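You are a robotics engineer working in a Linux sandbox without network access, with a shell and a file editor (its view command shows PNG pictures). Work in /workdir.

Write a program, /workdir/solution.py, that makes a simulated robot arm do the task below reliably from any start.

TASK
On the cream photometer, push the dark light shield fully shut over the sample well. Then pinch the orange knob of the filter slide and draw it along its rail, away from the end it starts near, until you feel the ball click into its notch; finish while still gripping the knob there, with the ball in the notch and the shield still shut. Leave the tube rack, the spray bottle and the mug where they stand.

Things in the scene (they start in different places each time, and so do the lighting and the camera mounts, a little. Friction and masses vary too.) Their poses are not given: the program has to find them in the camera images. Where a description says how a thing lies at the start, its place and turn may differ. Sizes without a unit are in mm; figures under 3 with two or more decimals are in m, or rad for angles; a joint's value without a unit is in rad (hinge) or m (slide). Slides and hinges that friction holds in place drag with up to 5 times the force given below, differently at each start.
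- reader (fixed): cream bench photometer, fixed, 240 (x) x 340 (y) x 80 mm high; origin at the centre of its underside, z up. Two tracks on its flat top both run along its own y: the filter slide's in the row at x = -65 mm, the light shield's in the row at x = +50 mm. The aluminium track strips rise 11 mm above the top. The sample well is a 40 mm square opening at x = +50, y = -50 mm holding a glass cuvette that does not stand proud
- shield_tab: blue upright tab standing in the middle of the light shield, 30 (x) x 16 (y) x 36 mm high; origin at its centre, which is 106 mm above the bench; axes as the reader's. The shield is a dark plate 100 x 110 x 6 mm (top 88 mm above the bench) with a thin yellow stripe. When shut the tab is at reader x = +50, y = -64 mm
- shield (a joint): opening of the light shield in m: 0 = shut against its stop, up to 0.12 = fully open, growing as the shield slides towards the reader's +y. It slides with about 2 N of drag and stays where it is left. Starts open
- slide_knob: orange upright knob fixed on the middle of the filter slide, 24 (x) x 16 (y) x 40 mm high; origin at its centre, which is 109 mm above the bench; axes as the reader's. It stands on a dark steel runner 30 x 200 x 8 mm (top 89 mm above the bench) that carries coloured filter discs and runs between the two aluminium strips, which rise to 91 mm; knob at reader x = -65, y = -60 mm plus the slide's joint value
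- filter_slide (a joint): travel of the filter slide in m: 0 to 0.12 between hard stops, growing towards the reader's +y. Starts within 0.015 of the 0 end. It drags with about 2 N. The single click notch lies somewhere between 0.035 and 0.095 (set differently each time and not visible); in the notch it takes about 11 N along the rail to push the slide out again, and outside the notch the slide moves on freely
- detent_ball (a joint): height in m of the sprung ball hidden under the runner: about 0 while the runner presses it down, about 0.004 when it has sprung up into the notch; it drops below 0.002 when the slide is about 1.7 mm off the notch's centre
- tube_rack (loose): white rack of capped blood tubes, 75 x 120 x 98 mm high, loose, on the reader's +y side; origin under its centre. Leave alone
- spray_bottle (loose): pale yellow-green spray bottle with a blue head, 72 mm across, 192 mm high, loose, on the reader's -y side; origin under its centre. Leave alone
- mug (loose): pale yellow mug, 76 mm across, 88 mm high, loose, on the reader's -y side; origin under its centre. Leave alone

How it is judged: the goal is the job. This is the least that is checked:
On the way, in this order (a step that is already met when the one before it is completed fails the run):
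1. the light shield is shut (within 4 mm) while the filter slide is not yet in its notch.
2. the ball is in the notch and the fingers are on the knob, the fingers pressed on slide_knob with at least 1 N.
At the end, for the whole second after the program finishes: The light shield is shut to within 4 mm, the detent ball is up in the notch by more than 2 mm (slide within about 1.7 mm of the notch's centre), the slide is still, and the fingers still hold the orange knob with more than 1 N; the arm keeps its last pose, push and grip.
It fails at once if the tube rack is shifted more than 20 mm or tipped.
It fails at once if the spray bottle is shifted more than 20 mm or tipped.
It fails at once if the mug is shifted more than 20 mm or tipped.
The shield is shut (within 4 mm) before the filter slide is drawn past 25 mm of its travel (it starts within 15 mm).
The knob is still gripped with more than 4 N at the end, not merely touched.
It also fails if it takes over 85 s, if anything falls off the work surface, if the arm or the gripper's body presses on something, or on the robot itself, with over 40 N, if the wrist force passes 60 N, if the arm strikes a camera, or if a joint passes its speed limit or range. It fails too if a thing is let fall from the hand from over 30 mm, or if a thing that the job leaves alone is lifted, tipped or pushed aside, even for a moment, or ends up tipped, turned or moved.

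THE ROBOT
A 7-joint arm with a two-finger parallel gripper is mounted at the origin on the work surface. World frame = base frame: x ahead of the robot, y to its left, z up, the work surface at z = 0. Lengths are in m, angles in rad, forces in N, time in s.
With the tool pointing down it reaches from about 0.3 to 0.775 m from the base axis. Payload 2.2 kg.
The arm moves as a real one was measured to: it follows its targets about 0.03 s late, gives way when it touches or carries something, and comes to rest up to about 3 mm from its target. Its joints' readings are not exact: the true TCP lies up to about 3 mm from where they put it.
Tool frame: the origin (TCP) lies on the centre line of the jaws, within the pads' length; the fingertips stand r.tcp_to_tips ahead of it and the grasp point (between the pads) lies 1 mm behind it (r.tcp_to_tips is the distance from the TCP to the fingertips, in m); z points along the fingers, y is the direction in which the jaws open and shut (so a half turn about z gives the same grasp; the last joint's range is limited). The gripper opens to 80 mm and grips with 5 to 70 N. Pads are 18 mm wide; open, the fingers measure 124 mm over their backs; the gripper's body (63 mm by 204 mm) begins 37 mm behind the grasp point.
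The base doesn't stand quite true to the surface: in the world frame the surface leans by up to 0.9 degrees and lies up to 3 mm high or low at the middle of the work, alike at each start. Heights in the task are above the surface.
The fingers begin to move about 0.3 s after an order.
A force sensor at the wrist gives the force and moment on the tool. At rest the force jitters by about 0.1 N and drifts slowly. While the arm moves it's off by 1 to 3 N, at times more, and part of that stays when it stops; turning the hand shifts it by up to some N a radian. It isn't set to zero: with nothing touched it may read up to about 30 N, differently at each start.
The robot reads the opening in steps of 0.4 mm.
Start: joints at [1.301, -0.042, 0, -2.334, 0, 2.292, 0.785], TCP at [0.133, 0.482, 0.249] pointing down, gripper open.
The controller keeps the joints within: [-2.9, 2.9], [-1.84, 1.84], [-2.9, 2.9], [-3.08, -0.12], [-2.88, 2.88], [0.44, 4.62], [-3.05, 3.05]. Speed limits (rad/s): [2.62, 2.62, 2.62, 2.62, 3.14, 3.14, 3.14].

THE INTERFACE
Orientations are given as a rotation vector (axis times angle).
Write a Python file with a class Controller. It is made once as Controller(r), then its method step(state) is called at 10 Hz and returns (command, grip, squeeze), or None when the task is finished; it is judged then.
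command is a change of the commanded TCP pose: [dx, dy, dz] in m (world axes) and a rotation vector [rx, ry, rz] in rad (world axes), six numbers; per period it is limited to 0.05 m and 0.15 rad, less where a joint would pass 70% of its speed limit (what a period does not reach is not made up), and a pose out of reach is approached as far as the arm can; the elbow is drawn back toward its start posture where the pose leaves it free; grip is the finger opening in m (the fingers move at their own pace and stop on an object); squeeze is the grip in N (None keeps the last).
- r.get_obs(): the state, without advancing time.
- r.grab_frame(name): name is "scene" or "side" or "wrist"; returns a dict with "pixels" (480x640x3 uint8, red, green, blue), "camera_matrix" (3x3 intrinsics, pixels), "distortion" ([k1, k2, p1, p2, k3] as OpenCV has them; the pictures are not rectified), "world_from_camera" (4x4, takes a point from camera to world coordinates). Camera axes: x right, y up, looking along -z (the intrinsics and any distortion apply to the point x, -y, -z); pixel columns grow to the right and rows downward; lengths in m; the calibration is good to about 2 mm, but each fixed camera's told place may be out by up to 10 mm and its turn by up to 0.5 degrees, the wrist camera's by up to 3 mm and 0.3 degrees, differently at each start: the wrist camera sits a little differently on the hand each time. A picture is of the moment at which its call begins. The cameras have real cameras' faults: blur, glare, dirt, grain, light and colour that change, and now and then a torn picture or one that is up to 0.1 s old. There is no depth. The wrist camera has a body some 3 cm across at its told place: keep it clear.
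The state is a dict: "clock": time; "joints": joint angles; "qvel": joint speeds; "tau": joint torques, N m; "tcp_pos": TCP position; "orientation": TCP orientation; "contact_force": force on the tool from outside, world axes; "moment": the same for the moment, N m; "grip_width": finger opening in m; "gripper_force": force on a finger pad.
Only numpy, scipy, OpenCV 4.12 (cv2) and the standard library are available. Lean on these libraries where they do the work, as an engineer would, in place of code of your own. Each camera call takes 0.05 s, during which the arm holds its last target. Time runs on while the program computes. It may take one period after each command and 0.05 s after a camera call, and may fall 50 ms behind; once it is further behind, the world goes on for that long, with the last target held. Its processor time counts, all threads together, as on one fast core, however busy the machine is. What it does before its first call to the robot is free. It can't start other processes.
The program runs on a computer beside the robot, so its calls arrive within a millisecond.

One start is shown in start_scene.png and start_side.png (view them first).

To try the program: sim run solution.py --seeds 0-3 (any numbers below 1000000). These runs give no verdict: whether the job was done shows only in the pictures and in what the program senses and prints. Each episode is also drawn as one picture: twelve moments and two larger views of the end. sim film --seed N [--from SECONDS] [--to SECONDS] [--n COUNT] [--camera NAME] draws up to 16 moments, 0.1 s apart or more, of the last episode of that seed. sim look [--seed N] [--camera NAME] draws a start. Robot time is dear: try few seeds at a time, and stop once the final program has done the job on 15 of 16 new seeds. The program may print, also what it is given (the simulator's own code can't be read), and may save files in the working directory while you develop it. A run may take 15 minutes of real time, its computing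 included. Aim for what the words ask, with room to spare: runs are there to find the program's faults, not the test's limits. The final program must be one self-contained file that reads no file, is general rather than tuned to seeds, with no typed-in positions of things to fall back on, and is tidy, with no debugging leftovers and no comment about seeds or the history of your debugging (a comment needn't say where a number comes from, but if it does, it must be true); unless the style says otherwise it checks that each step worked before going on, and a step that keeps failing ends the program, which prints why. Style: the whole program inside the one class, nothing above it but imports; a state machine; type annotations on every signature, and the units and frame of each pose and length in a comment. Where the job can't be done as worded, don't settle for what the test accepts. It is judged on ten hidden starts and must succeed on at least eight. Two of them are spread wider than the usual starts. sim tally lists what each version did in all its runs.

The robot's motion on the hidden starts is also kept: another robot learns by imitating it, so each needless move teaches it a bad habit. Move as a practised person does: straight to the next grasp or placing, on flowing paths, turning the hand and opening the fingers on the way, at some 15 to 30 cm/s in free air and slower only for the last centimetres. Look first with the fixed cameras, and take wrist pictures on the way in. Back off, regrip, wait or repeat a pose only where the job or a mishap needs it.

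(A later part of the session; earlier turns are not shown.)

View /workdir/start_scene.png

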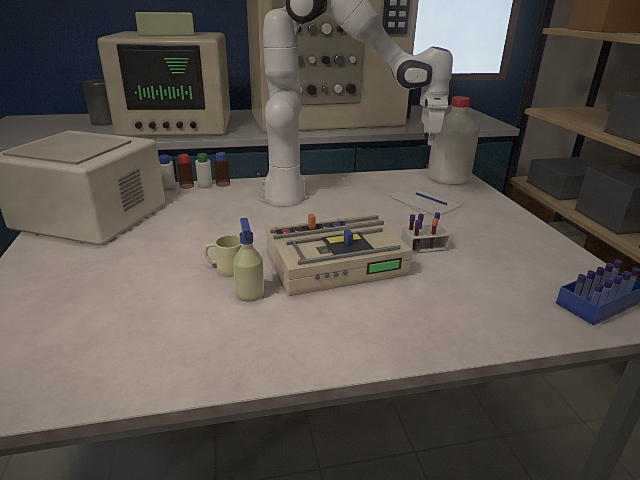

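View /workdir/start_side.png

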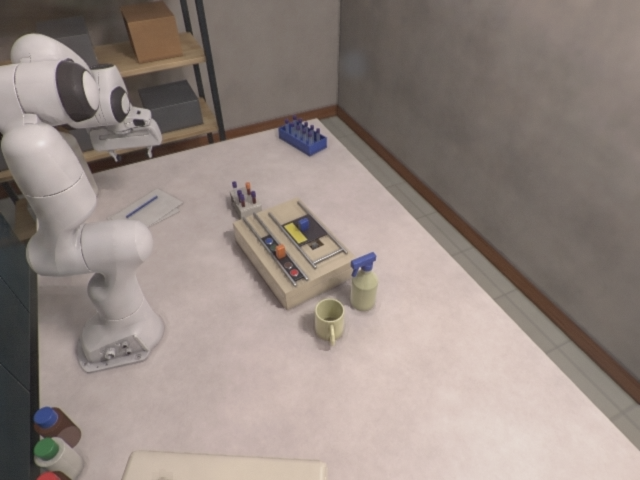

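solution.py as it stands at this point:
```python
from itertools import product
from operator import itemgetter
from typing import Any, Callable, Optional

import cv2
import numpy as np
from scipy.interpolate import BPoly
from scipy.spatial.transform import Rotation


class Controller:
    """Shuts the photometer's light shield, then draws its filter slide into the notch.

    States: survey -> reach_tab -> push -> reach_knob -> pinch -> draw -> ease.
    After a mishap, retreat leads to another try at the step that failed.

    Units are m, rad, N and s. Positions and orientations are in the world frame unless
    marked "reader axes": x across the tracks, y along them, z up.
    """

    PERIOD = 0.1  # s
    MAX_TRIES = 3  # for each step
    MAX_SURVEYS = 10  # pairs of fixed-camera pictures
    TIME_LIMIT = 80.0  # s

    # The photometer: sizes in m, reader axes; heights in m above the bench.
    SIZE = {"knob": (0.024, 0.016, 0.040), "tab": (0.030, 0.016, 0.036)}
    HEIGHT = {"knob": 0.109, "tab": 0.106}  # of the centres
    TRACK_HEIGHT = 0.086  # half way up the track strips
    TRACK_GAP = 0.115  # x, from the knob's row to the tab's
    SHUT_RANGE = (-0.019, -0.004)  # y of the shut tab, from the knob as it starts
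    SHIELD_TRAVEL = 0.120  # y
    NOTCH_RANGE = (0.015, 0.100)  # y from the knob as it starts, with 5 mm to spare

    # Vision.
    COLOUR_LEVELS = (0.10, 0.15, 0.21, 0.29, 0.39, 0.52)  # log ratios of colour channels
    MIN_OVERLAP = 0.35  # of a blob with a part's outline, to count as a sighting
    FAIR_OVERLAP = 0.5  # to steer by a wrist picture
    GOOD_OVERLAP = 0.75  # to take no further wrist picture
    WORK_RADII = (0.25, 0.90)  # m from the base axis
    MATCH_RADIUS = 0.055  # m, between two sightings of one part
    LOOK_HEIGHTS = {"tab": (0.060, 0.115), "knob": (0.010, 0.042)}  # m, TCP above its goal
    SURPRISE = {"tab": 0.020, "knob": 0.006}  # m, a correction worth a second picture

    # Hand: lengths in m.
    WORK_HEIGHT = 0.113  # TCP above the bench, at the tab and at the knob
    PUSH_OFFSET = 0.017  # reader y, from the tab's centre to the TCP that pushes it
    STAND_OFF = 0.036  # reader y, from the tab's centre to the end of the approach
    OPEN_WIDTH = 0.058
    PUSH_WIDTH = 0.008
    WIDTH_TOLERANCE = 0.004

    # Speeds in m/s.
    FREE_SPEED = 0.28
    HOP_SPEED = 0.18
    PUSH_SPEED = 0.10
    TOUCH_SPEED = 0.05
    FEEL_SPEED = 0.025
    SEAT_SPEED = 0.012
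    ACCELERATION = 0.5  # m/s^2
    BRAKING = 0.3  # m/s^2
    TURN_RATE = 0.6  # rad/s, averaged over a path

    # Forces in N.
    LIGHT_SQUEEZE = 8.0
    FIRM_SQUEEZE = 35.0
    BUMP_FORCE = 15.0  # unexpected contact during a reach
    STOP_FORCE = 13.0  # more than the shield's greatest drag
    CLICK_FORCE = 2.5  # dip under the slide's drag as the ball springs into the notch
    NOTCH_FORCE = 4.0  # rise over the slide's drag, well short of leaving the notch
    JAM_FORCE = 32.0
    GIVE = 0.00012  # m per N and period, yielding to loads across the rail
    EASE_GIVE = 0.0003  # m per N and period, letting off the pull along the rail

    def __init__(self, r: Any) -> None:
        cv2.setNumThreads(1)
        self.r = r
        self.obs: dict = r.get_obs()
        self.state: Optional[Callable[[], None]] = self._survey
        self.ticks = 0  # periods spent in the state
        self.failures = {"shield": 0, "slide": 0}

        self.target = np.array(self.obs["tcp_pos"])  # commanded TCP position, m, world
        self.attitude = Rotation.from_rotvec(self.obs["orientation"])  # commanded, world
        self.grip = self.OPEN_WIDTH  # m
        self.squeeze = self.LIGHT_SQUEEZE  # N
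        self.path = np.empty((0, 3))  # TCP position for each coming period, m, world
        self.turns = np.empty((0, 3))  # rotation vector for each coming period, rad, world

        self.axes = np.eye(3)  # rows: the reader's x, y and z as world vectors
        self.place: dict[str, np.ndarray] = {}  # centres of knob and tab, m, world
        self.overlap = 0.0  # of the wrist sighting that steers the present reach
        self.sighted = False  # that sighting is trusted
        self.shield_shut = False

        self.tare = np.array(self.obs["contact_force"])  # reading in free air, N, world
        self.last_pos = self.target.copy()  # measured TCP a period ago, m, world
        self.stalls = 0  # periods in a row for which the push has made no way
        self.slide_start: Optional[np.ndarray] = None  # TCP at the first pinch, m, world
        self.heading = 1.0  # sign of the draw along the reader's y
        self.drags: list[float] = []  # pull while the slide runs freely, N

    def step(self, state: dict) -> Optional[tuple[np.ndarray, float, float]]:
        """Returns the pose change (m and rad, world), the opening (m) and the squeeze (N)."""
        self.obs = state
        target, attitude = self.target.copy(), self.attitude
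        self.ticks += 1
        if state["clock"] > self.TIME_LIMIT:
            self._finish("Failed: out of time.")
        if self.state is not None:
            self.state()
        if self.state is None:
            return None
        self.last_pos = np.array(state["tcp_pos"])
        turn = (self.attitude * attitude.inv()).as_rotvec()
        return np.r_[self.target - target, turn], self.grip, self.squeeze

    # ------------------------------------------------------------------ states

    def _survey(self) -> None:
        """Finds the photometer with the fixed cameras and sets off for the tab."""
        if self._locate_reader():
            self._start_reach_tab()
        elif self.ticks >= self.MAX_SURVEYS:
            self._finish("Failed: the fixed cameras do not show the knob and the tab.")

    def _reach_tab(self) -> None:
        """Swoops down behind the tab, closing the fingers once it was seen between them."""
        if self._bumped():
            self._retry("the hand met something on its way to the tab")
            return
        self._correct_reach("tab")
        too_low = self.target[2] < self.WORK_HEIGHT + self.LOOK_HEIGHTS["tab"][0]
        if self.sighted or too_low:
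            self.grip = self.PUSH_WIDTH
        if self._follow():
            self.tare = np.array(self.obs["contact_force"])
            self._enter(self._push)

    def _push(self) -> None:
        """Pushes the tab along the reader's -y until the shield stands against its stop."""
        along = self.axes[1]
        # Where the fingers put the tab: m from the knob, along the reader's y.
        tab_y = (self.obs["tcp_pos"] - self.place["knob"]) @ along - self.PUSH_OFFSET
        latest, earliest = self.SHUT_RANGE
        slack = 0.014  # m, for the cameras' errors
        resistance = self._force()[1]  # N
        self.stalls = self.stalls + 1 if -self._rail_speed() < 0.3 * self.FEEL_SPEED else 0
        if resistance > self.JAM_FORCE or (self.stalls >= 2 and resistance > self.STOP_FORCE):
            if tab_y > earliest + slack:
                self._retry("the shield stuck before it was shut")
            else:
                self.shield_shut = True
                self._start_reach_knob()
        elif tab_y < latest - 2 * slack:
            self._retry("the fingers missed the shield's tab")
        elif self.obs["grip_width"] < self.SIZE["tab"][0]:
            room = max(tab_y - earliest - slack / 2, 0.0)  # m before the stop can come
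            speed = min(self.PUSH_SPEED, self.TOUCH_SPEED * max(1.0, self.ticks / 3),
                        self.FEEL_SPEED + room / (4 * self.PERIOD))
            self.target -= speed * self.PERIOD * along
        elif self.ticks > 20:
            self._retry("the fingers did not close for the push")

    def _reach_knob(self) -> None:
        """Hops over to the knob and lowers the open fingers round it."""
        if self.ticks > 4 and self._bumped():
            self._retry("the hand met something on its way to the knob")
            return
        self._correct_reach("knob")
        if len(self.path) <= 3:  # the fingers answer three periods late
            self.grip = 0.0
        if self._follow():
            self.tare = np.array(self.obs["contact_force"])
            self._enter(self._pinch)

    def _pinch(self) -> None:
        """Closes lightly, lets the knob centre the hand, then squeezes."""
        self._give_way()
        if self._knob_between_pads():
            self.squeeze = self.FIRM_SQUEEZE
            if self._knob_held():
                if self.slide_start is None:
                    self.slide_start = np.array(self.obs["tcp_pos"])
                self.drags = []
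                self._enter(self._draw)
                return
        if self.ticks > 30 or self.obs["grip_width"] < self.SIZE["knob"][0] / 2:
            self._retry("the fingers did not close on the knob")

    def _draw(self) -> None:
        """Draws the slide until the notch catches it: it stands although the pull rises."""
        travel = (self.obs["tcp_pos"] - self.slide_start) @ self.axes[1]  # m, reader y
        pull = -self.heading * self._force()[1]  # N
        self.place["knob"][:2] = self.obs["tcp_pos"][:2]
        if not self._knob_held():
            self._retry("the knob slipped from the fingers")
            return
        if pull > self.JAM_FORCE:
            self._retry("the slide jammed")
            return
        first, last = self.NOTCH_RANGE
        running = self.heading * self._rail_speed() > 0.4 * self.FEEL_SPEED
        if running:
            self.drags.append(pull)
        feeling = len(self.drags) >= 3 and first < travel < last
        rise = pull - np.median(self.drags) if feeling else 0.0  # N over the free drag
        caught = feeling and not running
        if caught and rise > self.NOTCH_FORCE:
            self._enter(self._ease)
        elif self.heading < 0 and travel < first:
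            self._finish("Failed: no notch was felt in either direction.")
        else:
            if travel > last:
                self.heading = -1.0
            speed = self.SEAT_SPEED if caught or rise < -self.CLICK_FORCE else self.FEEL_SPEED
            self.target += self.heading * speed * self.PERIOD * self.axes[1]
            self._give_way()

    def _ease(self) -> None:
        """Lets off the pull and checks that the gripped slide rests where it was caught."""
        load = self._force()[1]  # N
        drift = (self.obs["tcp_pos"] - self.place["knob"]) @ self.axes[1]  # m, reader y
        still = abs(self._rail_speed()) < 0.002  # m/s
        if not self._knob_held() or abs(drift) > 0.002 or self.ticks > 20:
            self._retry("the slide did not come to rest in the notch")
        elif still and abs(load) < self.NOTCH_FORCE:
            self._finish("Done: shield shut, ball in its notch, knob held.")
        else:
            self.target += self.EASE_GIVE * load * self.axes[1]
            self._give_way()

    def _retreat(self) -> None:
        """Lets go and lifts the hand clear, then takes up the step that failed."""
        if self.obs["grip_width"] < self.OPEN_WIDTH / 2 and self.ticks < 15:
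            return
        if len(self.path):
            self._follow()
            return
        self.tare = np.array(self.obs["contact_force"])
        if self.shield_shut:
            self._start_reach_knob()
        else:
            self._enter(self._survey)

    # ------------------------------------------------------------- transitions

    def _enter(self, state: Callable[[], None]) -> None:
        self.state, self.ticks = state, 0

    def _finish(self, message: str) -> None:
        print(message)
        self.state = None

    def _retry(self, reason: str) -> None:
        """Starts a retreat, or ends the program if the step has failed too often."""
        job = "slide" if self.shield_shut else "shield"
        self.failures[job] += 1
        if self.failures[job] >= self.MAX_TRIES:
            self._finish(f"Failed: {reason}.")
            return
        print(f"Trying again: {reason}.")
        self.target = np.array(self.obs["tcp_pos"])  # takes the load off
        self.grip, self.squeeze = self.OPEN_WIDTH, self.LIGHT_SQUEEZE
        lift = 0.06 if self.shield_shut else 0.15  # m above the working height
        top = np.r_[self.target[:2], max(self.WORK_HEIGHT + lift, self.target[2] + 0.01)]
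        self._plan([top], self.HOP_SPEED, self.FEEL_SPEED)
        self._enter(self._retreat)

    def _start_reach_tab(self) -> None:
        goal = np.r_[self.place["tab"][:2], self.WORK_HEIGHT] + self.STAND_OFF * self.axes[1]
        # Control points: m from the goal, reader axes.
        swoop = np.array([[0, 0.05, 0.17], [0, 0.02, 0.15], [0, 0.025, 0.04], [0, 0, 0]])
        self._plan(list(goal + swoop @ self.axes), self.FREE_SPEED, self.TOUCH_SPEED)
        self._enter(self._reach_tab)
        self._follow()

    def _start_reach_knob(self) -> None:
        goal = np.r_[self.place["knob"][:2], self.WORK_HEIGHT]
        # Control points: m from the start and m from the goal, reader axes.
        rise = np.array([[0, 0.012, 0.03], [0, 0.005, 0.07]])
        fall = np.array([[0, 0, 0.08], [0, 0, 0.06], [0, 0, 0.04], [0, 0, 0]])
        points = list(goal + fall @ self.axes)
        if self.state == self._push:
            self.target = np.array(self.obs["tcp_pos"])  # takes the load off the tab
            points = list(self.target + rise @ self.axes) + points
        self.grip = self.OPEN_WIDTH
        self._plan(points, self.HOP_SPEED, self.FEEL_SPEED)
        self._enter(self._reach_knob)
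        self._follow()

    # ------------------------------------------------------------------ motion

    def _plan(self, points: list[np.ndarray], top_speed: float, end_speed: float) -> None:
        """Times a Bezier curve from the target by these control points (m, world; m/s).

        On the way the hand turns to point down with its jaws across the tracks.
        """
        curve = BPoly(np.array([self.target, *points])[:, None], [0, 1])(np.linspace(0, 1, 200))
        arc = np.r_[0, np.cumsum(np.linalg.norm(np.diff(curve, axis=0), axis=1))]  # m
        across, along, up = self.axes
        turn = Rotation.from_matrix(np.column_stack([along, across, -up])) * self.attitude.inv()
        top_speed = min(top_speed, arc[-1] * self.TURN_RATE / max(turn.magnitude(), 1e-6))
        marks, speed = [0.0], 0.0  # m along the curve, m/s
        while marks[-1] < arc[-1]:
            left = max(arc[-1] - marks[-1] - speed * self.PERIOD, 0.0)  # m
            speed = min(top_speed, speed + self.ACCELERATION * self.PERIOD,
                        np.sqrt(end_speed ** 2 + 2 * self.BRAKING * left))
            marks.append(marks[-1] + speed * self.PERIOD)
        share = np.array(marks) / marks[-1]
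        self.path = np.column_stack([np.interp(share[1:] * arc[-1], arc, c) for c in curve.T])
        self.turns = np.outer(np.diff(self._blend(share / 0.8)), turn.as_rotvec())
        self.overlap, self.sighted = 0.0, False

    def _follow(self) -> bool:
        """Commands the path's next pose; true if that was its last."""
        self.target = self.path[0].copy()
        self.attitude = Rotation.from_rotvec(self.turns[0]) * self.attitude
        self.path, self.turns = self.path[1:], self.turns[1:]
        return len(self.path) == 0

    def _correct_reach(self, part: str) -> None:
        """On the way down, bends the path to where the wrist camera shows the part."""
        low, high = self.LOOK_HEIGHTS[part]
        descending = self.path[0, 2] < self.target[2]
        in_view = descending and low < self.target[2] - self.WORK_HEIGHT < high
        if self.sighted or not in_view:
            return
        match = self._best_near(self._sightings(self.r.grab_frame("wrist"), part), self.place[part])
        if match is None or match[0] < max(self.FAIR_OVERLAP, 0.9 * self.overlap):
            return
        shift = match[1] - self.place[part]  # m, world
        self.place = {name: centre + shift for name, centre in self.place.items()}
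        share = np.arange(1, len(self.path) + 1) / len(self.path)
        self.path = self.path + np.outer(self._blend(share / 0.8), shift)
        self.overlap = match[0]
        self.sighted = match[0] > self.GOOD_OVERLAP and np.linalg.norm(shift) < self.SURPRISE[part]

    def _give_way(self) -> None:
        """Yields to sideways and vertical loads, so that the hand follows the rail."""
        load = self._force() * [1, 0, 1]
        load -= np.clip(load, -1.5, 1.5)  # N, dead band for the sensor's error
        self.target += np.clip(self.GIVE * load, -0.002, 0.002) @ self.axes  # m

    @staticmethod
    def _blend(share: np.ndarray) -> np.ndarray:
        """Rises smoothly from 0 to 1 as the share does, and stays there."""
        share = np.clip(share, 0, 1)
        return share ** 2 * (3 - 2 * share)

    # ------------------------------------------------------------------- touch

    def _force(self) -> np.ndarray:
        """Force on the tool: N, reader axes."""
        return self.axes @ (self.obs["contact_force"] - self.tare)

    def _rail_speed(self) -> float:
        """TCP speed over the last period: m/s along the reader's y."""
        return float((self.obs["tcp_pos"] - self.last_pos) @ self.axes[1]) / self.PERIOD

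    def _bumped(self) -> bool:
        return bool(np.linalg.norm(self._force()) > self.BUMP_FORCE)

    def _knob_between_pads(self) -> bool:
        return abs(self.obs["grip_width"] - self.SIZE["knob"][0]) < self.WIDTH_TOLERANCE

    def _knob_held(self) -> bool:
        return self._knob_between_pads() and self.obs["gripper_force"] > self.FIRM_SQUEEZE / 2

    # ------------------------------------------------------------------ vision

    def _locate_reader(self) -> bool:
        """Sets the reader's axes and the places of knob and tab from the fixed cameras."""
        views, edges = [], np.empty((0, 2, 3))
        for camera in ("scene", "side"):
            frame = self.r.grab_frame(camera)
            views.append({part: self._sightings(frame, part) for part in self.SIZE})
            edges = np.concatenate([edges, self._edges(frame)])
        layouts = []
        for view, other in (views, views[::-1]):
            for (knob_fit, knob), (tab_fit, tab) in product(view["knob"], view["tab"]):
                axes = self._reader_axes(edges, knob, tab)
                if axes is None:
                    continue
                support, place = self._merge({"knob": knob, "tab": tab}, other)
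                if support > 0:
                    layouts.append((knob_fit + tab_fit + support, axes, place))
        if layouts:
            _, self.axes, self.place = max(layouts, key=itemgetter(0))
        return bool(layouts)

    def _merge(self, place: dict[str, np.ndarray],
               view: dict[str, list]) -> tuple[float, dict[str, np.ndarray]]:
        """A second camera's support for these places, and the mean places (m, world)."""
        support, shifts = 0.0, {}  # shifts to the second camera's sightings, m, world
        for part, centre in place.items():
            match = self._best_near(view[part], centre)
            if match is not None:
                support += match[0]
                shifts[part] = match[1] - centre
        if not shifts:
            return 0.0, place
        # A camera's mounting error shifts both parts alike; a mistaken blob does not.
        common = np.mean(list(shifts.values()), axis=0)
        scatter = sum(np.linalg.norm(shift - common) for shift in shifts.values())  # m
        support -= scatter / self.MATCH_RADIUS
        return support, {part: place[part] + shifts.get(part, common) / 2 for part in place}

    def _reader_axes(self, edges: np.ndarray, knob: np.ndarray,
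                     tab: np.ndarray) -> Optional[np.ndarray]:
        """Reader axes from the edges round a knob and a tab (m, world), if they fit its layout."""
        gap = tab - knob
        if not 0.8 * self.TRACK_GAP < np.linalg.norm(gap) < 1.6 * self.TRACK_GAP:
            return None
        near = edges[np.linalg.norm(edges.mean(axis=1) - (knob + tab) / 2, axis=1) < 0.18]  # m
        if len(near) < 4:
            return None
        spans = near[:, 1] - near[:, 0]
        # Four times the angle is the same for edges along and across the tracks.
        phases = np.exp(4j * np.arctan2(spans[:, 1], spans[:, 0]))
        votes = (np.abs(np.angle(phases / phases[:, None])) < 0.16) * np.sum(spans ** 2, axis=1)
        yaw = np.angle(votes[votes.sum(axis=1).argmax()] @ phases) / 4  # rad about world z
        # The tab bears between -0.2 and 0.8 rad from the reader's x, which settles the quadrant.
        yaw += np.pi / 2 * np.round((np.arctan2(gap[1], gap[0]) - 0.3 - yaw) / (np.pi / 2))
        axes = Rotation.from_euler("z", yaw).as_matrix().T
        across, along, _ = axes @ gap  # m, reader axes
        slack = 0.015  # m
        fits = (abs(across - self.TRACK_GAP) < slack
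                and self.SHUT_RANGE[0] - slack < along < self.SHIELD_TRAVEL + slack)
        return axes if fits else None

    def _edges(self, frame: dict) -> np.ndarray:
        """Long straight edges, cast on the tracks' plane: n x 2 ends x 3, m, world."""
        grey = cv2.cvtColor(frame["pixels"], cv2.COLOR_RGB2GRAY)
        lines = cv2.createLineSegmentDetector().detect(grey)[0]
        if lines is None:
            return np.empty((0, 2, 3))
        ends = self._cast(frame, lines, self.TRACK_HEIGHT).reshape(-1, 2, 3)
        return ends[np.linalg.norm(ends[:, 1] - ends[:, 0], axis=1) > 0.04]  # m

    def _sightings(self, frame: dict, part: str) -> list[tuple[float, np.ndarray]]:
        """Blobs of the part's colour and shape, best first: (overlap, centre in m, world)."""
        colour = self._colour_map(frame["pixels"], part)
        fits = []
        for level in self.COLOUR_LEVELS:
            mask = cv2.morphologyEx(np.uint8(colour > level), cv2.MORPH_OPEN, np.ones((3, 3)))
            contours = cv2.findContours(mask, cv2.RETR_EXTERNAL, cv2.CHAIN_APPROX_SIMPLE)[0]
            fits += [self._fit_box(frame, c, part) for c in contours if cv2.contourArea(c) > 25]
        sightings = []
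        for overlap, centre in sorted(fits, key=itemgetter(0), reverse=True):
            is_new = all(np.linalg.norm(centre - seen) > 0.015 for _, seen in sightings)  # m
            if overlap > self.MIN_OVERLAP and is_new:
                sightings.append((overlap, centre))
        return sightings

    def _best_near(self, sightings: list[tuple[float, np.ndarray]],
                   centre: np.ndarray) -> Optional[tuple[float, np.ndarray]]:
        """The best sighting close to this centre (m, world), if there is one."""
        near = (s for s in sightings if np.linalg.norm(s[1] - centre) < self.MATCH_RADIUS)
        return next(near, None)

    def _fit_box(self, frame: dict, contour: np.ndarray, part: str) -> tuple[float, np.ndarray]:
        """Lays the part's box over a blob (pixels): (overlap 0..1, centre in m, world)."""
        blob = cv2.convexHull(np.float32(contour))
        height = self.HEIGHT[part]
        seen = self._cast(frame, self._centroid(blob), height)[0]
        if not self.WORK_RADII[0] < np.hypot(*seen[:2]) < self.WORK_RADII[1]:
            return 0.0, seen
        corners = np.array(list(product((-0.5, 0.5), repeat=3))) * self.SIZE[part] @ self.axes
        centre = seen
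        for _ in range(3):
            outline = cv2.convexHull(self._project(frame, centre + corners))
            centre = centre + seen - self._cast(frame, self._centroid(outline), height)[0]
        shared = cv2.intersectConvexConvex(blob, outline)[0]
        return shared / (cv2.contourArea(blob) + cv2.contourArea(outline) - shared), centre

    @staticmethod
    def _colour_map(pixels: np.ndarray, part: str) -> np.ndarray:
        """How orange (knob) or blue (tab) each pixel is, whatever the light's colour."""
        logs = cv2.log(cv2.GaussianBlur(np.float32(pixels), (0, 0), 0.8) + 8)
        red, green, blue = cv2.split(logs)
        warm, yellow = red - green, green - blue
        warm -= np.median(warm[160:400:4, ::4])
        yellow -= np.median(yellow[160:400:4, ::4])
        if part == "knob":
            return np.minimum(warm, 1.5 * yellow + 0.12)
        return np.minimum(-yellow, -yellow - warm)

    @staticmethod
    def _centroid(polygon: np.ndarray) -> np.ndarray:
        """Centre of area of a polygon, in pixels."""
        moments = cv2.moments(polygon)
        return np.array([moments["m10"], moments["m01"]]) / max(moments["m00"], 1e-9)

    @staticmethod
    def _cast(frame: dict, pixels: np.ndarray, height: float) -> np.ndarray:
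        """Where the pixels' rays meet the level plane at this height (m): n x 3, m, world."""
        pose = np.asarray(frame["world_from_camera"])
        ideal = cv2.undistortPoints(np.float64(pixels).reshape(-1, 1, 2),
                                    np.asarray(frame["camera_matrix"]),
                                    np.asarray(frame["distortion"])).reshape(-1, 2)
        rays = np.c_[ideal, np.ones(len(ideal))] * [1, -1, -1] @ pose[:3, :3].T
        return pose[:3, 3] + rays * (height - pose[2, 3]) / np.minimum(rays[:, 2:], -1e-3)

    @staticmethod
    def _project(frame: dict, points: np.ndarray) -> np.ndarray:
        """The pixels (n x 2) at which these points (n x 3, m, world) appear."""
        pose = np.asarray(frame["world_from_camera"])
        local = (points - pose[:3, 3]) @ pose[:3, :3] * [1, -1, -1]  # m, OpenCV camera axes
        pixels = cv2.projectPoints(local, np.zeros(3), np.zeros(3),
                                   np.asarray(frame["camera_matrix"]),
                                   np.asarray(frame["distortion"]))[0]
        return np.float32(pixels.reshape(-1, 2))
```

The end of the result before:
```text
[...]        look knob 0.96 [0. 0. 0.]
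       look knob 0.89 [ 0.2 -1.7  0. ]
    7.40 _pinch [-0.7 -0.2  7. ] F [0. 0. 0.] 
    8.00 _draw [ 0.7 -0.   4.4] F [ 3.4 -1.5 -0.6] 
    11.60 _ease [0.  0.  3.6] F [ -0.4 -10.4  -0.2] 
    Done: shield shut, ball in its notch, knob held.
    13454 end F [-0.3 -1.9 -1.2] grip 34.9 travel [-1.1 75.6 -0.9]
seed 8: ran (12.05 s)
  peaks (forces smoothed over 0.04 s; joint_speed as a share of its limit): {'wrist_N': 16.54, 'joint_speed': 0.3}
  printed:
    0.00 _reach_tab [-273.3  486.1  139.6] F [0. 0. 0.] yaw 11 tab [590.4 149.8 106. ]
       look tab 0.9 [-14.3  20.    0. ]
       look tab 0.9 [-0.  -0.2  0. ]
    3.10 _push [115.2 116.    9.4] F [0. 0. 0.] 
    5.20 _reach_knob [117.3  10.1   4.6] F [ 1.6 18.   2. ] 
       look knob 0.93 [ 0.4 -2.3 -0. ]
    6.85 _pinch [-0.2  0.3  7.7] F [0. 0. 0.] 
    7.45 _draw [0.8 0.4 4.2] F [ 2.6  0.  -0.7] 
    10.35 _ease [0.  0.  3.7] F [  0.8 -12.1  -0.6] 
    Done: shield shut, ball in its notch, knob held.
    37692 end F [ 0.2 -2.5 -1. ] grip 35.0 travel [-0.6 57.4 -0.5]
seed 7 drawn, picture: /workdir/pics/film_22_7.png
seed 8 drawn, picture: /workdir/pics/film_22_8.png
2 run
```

```bash
cd /workdir; cat > off3.py <<'E'
import pickle,cv2,numpy as np,sys
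from solution import Controller
class Rb:
    def __init__(s,st):s.st=st
    def get_obs(s):return s.st
rows=[]
for tag in sys.argv[1:]:
    log,fr,M,pl=pickle.load(open(f'data/r_{tag}.pkl','rb'));c=Controller(Rb(log[0][2]));c.axes=M
    W=[f for n,f in fr if n=='wrist'][-4:]
    for f in W[1:]:print(tag,[(round(a,2),(M@b*1e3).round(1)) for a,b in c._sightings(f,'knob')])
    rows.append(np.hstack([f['pixels'][...,::-1] for f in W]))
    rows.append(np.hstack([cv2.applyColorMap(np.uint8(np.clip(c._colour_map(f['pixels'],'knob' if i else 'tab')/.6,0,1)*255),cv2.COLORMAP_TURBO) for i,f in enumerate(W)]))
cv2.imwrite('p.png',cv2.resize(np.vstack(rows),None,fx=.5,fy=.5))
E
python3 off3.py 13454 66068
```

View /workdir/p.png

```text
13454 [(0.96, array([362.1, 327. , 109. ]))]
13454 [(0.85, array([361.9, 327.4, 109. ]))]
13454 [(0.89, array([362.2, 325.3, 109. ]))]
66068 [(0.94, array([512.6, 244.9, 109. ])), (0.52, array([581.2, 273.8, 109. ]))]
66068 [(0.73, array([512.7, 250.5, 109. ])), (0.55, array([578.9, 277.8, 109. ]))]
66068 [(0.78, array([512.8, 249.2, 109. ])), (0.51, array([578.4, 275.7, 109. ]))]
```

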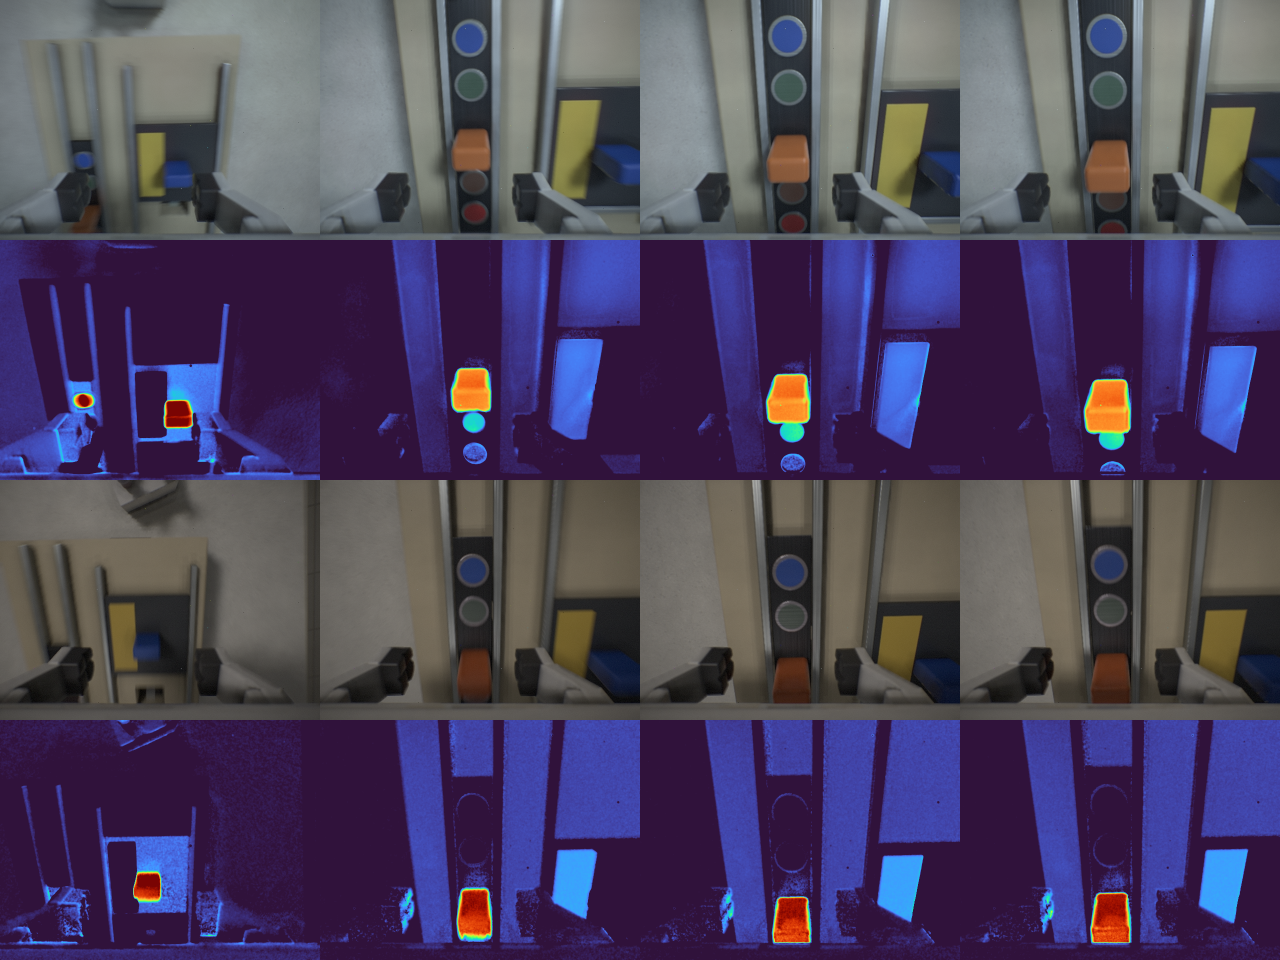

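```bash
cd /workdir; python3 - <<'E'
s=open('solution.py').read()
def rep(a,b):
    global s
    assert s.count(a)==1,a
    s=s.replace(a,b)
rep("0.9 * self.overlap","0.85 * self.overlap")
rep('''        travel = (self.obs["tcp_pos"] - self.slide_start) @ self.axes[1]  # m, reader y\n''','''        travel = self._travel()  # m, reader y\n''')
rep('''self._finish("Done: shield shut, ball in its notch, knob held.")''','''self._finish(f"Done: shield shut, knob held in the notch after {self._travel():.3f} m.")''')
rep('''    def _bumped''','''    def _travel(self) -> float:
        """How far the knob has been drawn: m along the reader's y."""
        return float((self.obs["tcp_pos"] - self.slide_start) @ self.axes[1])

    def _bumped''')
rep('''    def _start_reach_tab(self) -> None:
''','''    def _start_reach_tab(self) -> None:
        """Plans the way to a goal (m, world) just behind the tab and sets off."""
''')
rep('''    def _start_reach_knob(self) -> None:
''','''    def _start_reach_knob(self) -> None:
        """Plans the way to a goal (m, world) on the knob and sets off."""
''')
rep("        gap = tab - knob\n","        gap = tab - knob  # m, world\n")
rep("        spans = near[:, 1] - near[:, 0]\n","        spans = near[:, 1] - near[:, 0]  # m, world\n")
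rep("self.target.copy(), self.attitude\n","self.target.copy(), self.attitude  # last commanded pose, m, world\n")
rep("    WIDTH_TOLERANCE = 0.004\n","    WIDTH_TOLERANCE = 0.004  # on the opening with the knob between the pads\n")
rep("OPEN_WIDTH = 0.058\n","OPEN_WIDTH = 0.058  # opening in free air\n")
rep("PUSH_WIDTH = 0.008\n","PUSH_WIDTH = 0.008  # opening for the push\n")
open('solution.py','w').write(s)
E
awk 'length>100' solution.py; sed -n 85,275p solution.py; sim run solution.py --seeds 1000-1007
```

```text
        self.grip = self.OPEN_WIDTH  # m
        self.squeeze = self.LIGHT_SQUEEZE  # N
        self.path = np.empty((0, 3))  # TCP position for each coming period, m, world
        self.turns = np.empty((0, 3))  # rotation vector for each coming period, rad, world

        self.axes = np.eye(3)  # rows: the reader's x, y and z as world vectors
        self.place: dict[str, np.ndarray] = {}  # centres of knob and tab, m, world
        self.overlap = 0.0  # of the wrist sighting that steers the present reach
        self.sighted = False  # that sighting is trusted
        self.shield_shut = False

        self.tare = np.array(self.obs["contact_force"])  # reading in free air, N, world
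        self.last_pos = self.target.copy()  # measured TCP a period ago, m, world
        self.stalls = 0  # periods in a row for which the push has made no way
        self.slide_start: Optional[np.ndarray] = None  # TCP at the first pinch, m, world
        self.heading = 1.0  # sign of the draw along the reader's y
        self.drags: list[float] = []  # pull while the slide runs freely, N

    def step(self, state: dict) -> Optional[tuple[np.ndarray, float, float]]:
        """Returns the pose change (m and rad, world), the opening (m) and the squeeze (N)."""
        self.obs = state
        target, attitude = self.target.copy(), self.attitude  # last commanded pose, m, world
        self.ticks += 1
        if state["clock"] > self.TIME_LIMIT:
            self._finish("Failed: out of time.")
        if self.state is not None:
            self.state()
        if self.state is None:
            return None
        self.last_pos = np.array(state["tcp_pos"])
        turn = (self.attitude * attitude.inv()).as_rotvec()
        return np.r_[self.target - target, turn], self.grip, self.squeeze

    # ------------------------------------------------------------------ states

    def _survey(self) -> None:
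        """Finds the photometer with the fixed cameras and sets off for the tab."""
        if self._locate_reader():
            self._start_reach_tab()
        elif self.ticks >= self.MAX_SURVEYS:
            self._finish("Failed: the fixed cameras do not show the knob and the tab.")

    def _reach_tab(self) -> None:
        """Swoops down behind the tab, closing the fingers once it was seen between them."""
        if self._bumped():
            self._retry("the hand met something on its way to the tab")
            return
        self._correct_reach("tab")
        too_low = self.target[2] < self.WORK_HEIGHT + self.LOOK_HEIGHTS["tab"][0]
        if self.sighted or too_low:
            self.grip = self.PUSH_WIDTH
        if self._follow():
            self.tare = np.array(self.obs["contact_force"])
            self._enter(self._push)

    def _push(self) -> None:
        """Pushes the tab along the reader's -y until the shield stands against its stop."""
        along = self.axes[1]
        # Where the fingers put the tab: m from the knob, along the reader's y.
        tab_y = (self.obs["tcp_pos"] - self.place["knob"]) @ along - self.PUSH_OFFSET
        latest, earliest = self.SHUT_RANGE
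        slack = 0.014  # m, for the cameras' errors
        resistance = self._force()[1]  # N
        self.stalls = self.stalls + 1 if -self._rail_speed() < 0.3 * self.FEEL_SPEED else 0
        if resistance > self.JAM_FORCE or (self.stalls >= 2 and resistance > self.STOP_FORCE):
            if tab_y > earliest + slack:
                self._retry("the shield stuck before it was shut")
            else:
                self.shield_shut = True
                self._start_reach_knob()
        elif tab_y < latest - 2 * slack:
            self._retry("the fingers missed the shield's tab")
        elif self.obs["grip_width"] < self.SIZE["tab"][0]:
            room = max(tab_y - earliest - slack / 2, 0.0)  # m before the stop can come
            speed = min(self.PUSH_SPEED, self.TOUCH_SPEED * max(1.0, self.ticks / 3),
                        self.FEEL_SPEED + room / (4 * self.PERIOD))
            self.target -= speed * self.PERIOD * along
        elif self.ticks > 20:
            self._retry("the fingers did not close for the push")

    def _reach_knob(self) -> None:
        """Hops over to the knob and lowers the open fingers round it."""
        if self.ticks > 4 and self._bumped():
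            self._retry("the hand met something on its way to the knob")
            return
        self._correct_reach("knob")
        if len(self.path) <= 3:  # the fingers answer three periods late
            self.grip = 0.0
        if self._follow():
            self.tare = np.array(self.obs["contact_force"])
            self._enter(self._pinch)

    def _pinch(self) -> None:
        """Closes lightly, lets the knob centre the hand, then squeezes."""
        self._give_way()
        if self._knob_between_pads():
            self.squeeze = self.FIRM_SQUEEZE
            if self._knob_held():
                if self.slide_start is None:
                    self.slide_start = np.array(self.obs["tcp_pos"])
                self.drags = []
                self._enter(self._draw)
                return
        if self.ticks > 30 or self.obs["grip_width"] < self.SIZE["knob"][0] / 2:
            self._retry("the fingers did not close on the knob")

    def _draw(self) -> None:
        """Draws the slide until the notch catches it: it stands although the pull rises."""
        travel = self._travel()  # m, reader y
        pull = -self.heading * self._force()[1]  # N
        self.place["knob"][:2] = self.obs["tcp_pos"][:2]
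        if not self._knob_held():
            self._retry("the knob slipped from the fingers")
            return
        if pull > self.JAM_FORCE:
            self._retry("the slide jammed")
            return
        first, last = self.NOTCH_RANGE
        running = self.heading * self._rail_speed() > 0.4 * self.FEEL_SPEED
        if running:
            self.drags.append(pull)
        feeling = len(self.drags) >= 3 and first < travel < last
        rise = pull - np.median(self.drags) if feeling else 0.0  # N over the free drag
        caught = feeling and not running
        if caught and rise > self.NOTCH_FORCE:
            self._enter(self._ease)
        elif self.heading < 0 and travel < first:
            self._finish("Failed: no notch was felt in either direction.")
        else:
            if travel > last:
                self.heading = -1.0
            speed = self.SEAT_SPEED if caught or rise < -self.CLICK_FORCE else self.FEEL_SPEED
            self.target += self.heading * speed * self.PERIOD * self.axes[1]
            self._give_way()

    def _ease(self) -> None:
        """Lets off the pull and checks that the gripped slide rests where it was caught."""
        load = self._force()[1]  # N
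        drift = (self.obs["tcp_pos"] - self.place["knob"]) @ self.axes[1]  # m, reader y
        still = abs(self._rail_speed()) < 0.002  # m/s
        if not self._knob_held() or abs(drift) > 0.002 or self.ticks > 20:
            self._retry("the slide did not come to rest in the notch")
        elif still and abs(load) < self.NOTCH_FORCE:
            self._finish(f"Done: shield shut, knob held in the notch after {self._travel():.3f} m.")
        else:
            self.target += self.EASE_GIVE * load * self.axes[1]
            self._give_way()

    def _retreat(self) -> None:
        """Lets go and lifts the hand clear, then takes up the step that failed."""
        if self.obs["grip_width"] < self.OPEN_WIDTH / 2 and self.ticks < 15:
            return
        if len(self.path):
            self._follow()
            return
        self.tare = np.array(self.obs["contact_force"])
        if self.shield_shut:
            self._start_reach_knob()
        else:
            self._enter(self._survey)

    # ------------------------------------------------------------- transitions

    def _enter(self, state: Callable[[], None]) -> None:
        self.state, self.ticks = state, 0

    def _finish(self, message: str) -> None:
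        print(message)
        self.state = None

    def _retry(self, reason: str) -> None:
        """Starts a retreat, or ends the program if the step has failed too often."""
        job = "slide" if self.shield_shut else "shield"
        self.failures[job] += 1
        if self.failures[job] >= self.MAX_TRIES:
            self._finish(f"Failed: {reason}.")
            return
        print(f"Trying again: {reason}.")
        self.target = np.array(self.obs["tcp_pos"])  # takes the load off
        self.grip, self.squeeze = self.OPEN_WIDTH, self.LIGHT_SQUEEZE
        lift = 0.06 if self.shield_shut else 0.15  # m above the working height
        top = np.r_[self.target[:2], max(self.WORK_HEIGHT + lift, self.target[2] + 0.01)]
        self._plan([top], self.HOP_SPEED, self.FEEL_SPEED)
        self._enter(self._retreat)

    def _start_reach_tab(self) -> None:
        """Plans the way to a goal (m, world) just behind the tab and sets off."""
        goal = np.r_[self.place["tab"][:2], self.WORK_HEIGHT] + self.STAND_OFF * self.axes[1]
        # Control points: m from the goal, reader axes.
        swoop = np.array([[0, 0.05, 0.17], [0, 0.02, 0.15], [0, 0.025, 0.04], [0, 0, 0]])
        self._plan(list(goal + swoop @ self.axes), self.FREE_SPEED, self.TOUCH_SPEED)
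seed 1000: ran (11.7 s)
  peaks (forces smoothed over 0.04 s; joint_speed as a share of its limit): {'wrist_N': 15.48, 'joint_speed': 0.31}
  printed:
    Done: shield shut, knob held in the notch after 0.039 m.
seed 1001: ran (11.7 s)
  peaks (forces smoothed over 0.04 s; joint_speed as a share of its limit): {'wrist_N': 16.71, 'joint_speed': 0.35}
  printed:
    Done: shield shut, knob held in the notch after 0.045 m.
seed 1002: ran (12.8 s)
  peaks (forces smoothed over 0.04 s; joint_speed as a share of its limit): {'wrist_N': 13.97, 'joint_speed': 0.26}
  printed:
    Done: shield shut, knob held in the notch after 0.056 m.
seed 1003: ran (12.75 s)
  peaks (forces smoothed over 0.04 s; joint_speed as a share of its limit): {'wrist_N': 13.28, 'joint_speed': 0.3}
  printed:
    Done: shield shut, knob held in the notch after 0.064 m.
seed 1004: ran (13.5 s)
  peaks (forces smoothed over 0.04 s; joint_speed as a share of its limit): {'wrist_N': 16.5, 'joint_speed': 0.27}
  printed:
    Done: shield shut, knob held in the notch after 0.082 m.
seed 1005: ran (13.16 s, 0.06 s of it while the program computed)
  peaks (forces smoothed over 0.04 s; joint_speed as a share of its limit): {'wrist_N': 14.73, 'joint_speed': 0.26}
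  printed:
    Done: shield shut, knob held in the notch after 0.083 m.
seed 1006: ran (12.6 s)
  peaks (forces smoothed over 0.04 s; joint_speed as a share of its limit): {'wrist_N': 14.0, 'joint_speed': 0.24}
  printed:
    Done: shield shut, knob held in the notch after 0.045 m.
seed 1007: ran (13.25 s)
  peaks (forces smoothed over 0.04 s; joint_speed as a share of its limit): {'wrist_N': 12.79, 'joint_speed': 0.28}
  printed:
    Done: shield shut, knob held in the notch after 0.084 m.
seed 1000 drawn, picture: /workdir/pics/film_30_1000.png
seed 1001 drawn, picture: /workdir/pics/film_30_1001.png
seed 1002 drawn, picture: /workdir/pics/film_30_1002.png
seed 1003 drawn, picture: /workdir/pics/film_30_1003.png
seed 1004 drawn, picture: /workdir/pics/film_30_1004.png
seed 1005 drawn, picture: /workdir/pics/film_30_1005.png
seed 1006 drawn, picture: /workdir/pics/film_30_1006.png
seed 1007 drawn, picture: /workdir/pics/film_30_1007.png
8 run
```

```bash
cd /workdir; sim run solution.py --seeds 1008-1015 | grep -v drawn; python3 - <<'E'
import cv2,glob,numpy as np
ims=[]
for s in range(1000,1016):
    im=cv2.imread(glob.glob(f'pics/film_*_{s}.png')[0])[675:]
    ims.append(np.hstack([cv2.resize(im[:,:600],(320,240)),im[130:370,780:1080]]))
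ims+= [ims[0]*0]*2
cv2.imwrite('p.png',np.vstack([np.hstack(ims[i:i+3]) for i in range(0,18,3)]))
E
sim tally
```

View /workdir/p.png

```text
seed 1008: ran (13.0 s)
  peaks (forces smoothed over 0.04 s; joint_speed as a share of its limit): {'wrist_N': 14.68, 'joint_speed': 0.24}
  printed:
    Done: shield shut, knob held in the notch after 0.082 m.
seed 1009: ran (12.4 s)
  peaks (forces smoothed over 0.04 s; joint_speed as a share of its limit): {'wrist_N': 14.21, 'joint_speed': 0.23}
  printed:
    Done: shield shut, knob held in the notch after 0.071 m.
seed 1010: ran (13.15 s)
  peaks (forces smoothed over 0.04 s; joint_speed as a share of its limit): {'wrist_N': 14.28, 'joint_speed': 0.27}
  printed:
    Done: shield shut, knob held in the notch after 0.079 m.
seed 1011: ran (12.1 s)
  peaks (forces smoothed over 0.04 s; joint_speed as a share of its limit): {'wrist_N': 15.7, 'joint_speed': 0.22}
  printed:
    Done: shield shut, knob held in the notch after 0.044 m.
seed 1012: ran (13.25 s)
  peaks (forces smoothed over 0.04 s; joint_speed as a share of its limit): {'wrist_N': 12.78, 'joint_speed': 0.28}
  printed:
    Done: shield shut, knob held in the notch after 0.060 m.
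seed 1013: ran (12.4 s)
  peaks (forces smoothed over 0.04 s; joint_speed as a share of its limit): {'wrist_N': 14.16, 'joint_speed': 0.28}
  printed:
    Done: shield shut, knob held in the notch after 0.038 m.
seed 1014: ran (11.8 s)
  peaks (forces smoothed over 0.04 s; joint_speed as a share of its limit): {'wrist_N': 17.86, 'joint_speed': 0.25}
  printed:
    Done: shield shut, knob held in the notch after 0.041 m.
seed 1015: ran (12.32 s, 0.07 s of it while the program computed)
  peaks (forces smoothed over 0.04 s; joint_speed as a share of its limit): {'wrist_N': 13.85, 'joint_speed': 0.32}
  printed:
    Done: shield shut, knob held in the notch after 0.039 m.
8 run
version 1, probe.py: 1 runs, on seeds 0; peak wrist force 0 N, highest fall 0 mm, largest shift of a thing to be left alone 0 mm
version 2, probe.py: 11 runs, on seeds 1-11; peak wrist force 0 N, highest fall 0 mm, largest shift of a thing to be left alone 0 mm
version 3, exp1.py: 3 runs, on seeds 0-2; peak wrist force 43 N, highest fall 0 mm, largest shift of a thing to be left alone 0 mm
version 4, dev.py: 4 runs, on seeds 0-3; peak wrist force 16 N, highest fall 0 mm, largest shift of a thing to be left alone 0 mm
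version 5, fault.py: 1 runs, on seeds 5; peak wrist force 18 N, highest fall 0 mm, largest shift of a thing to be left alone 0 mm
version 6, dev.py: 2 runs, on seeds 7-8; peak wrist force 16 N, highest fall 0 mm, largest shift of a thing to be left alone 0 mm
version 7, solution.py as it stands: 16 runs, on seeds 1000-1015; peak wrist force 18 N, highest fall 0 mm, largest shift of a thing to be left alone 0 mm
```

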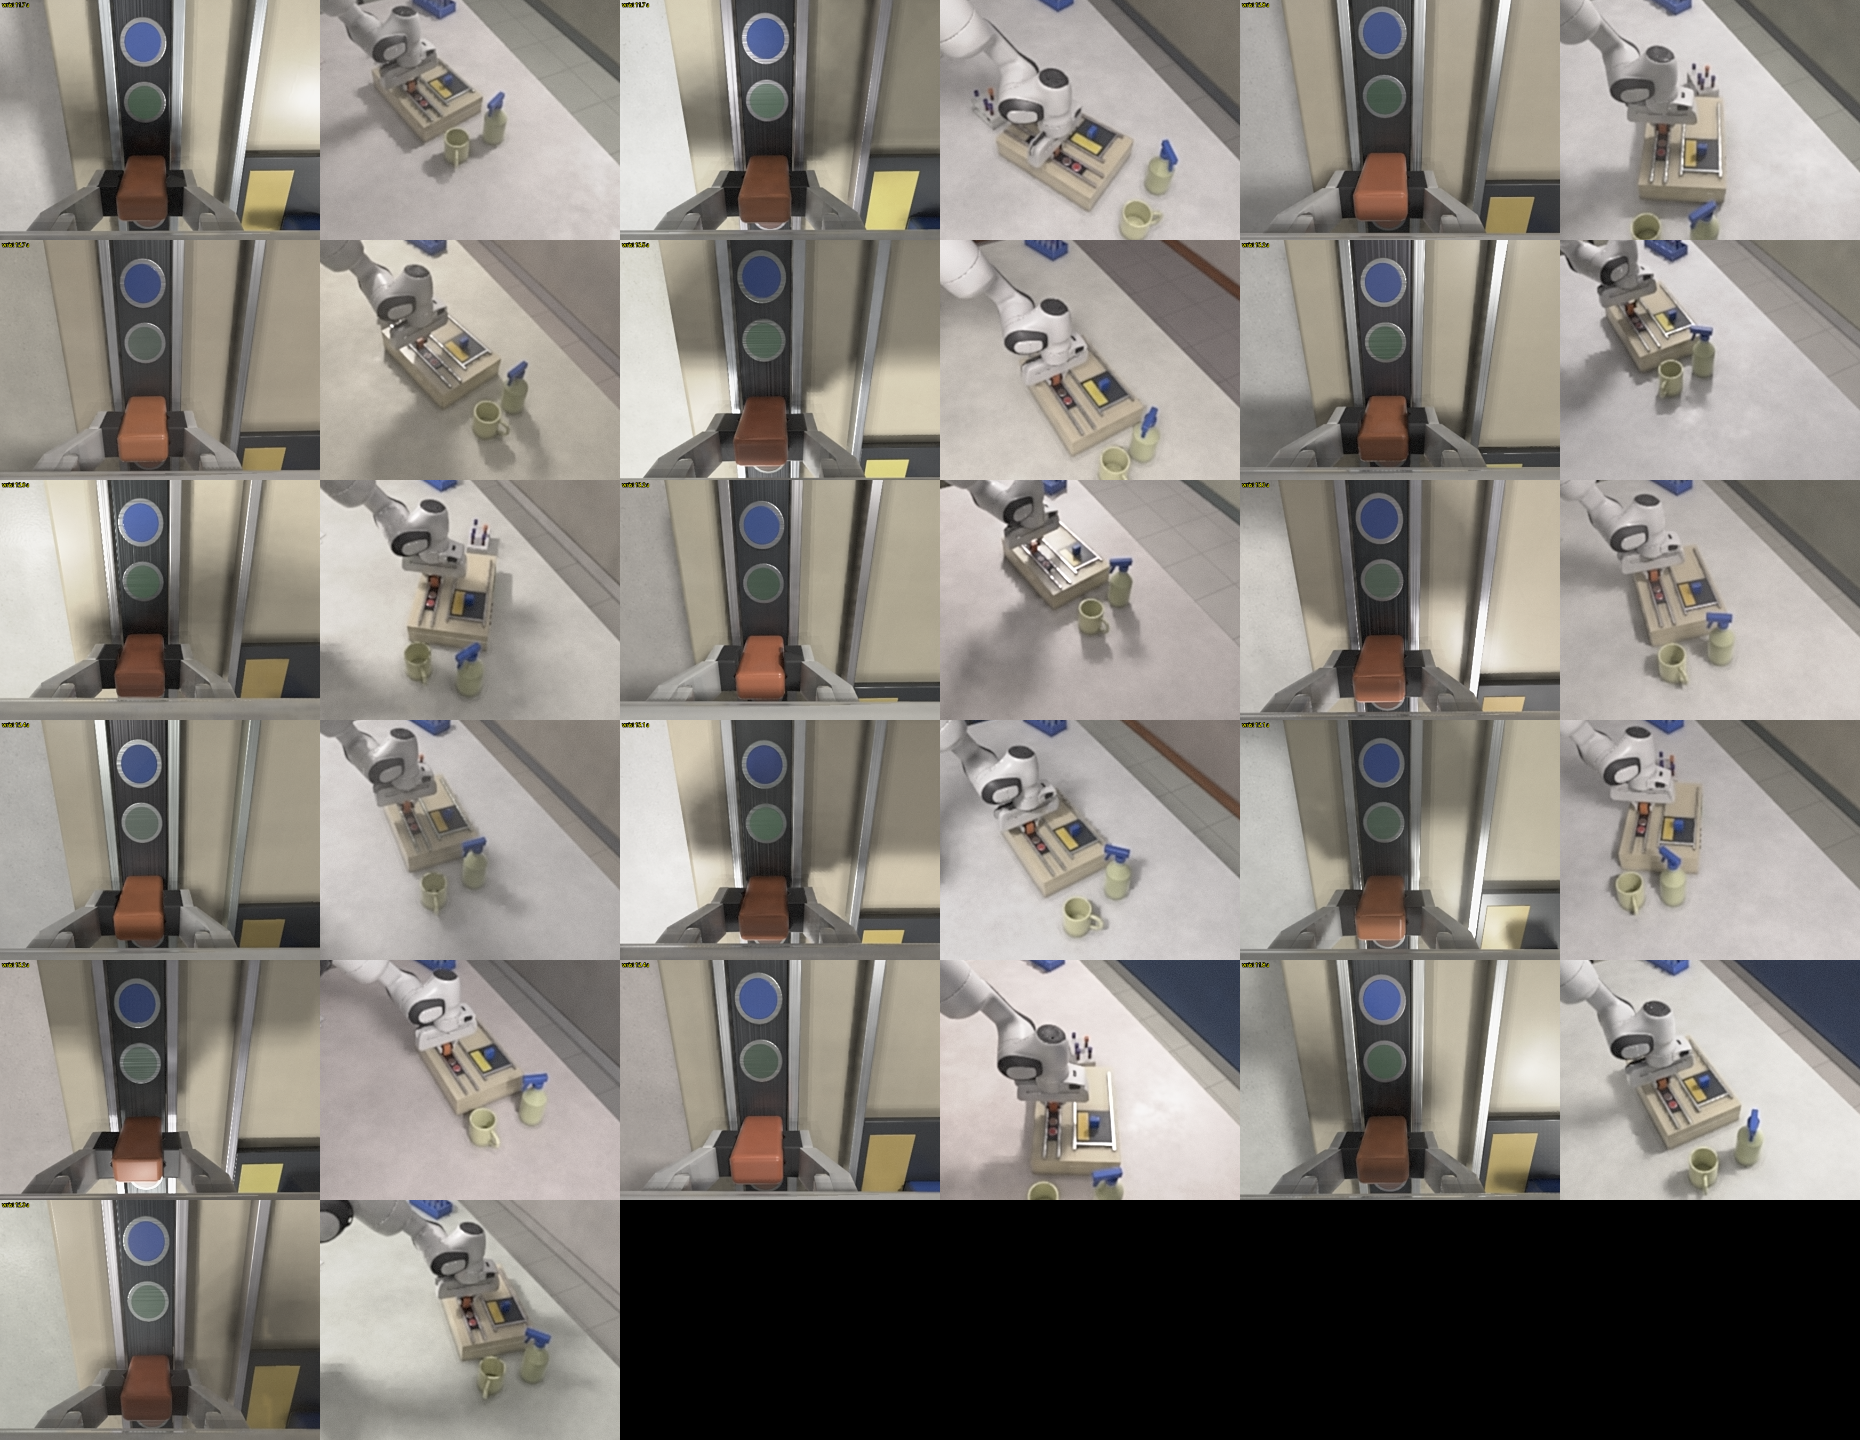

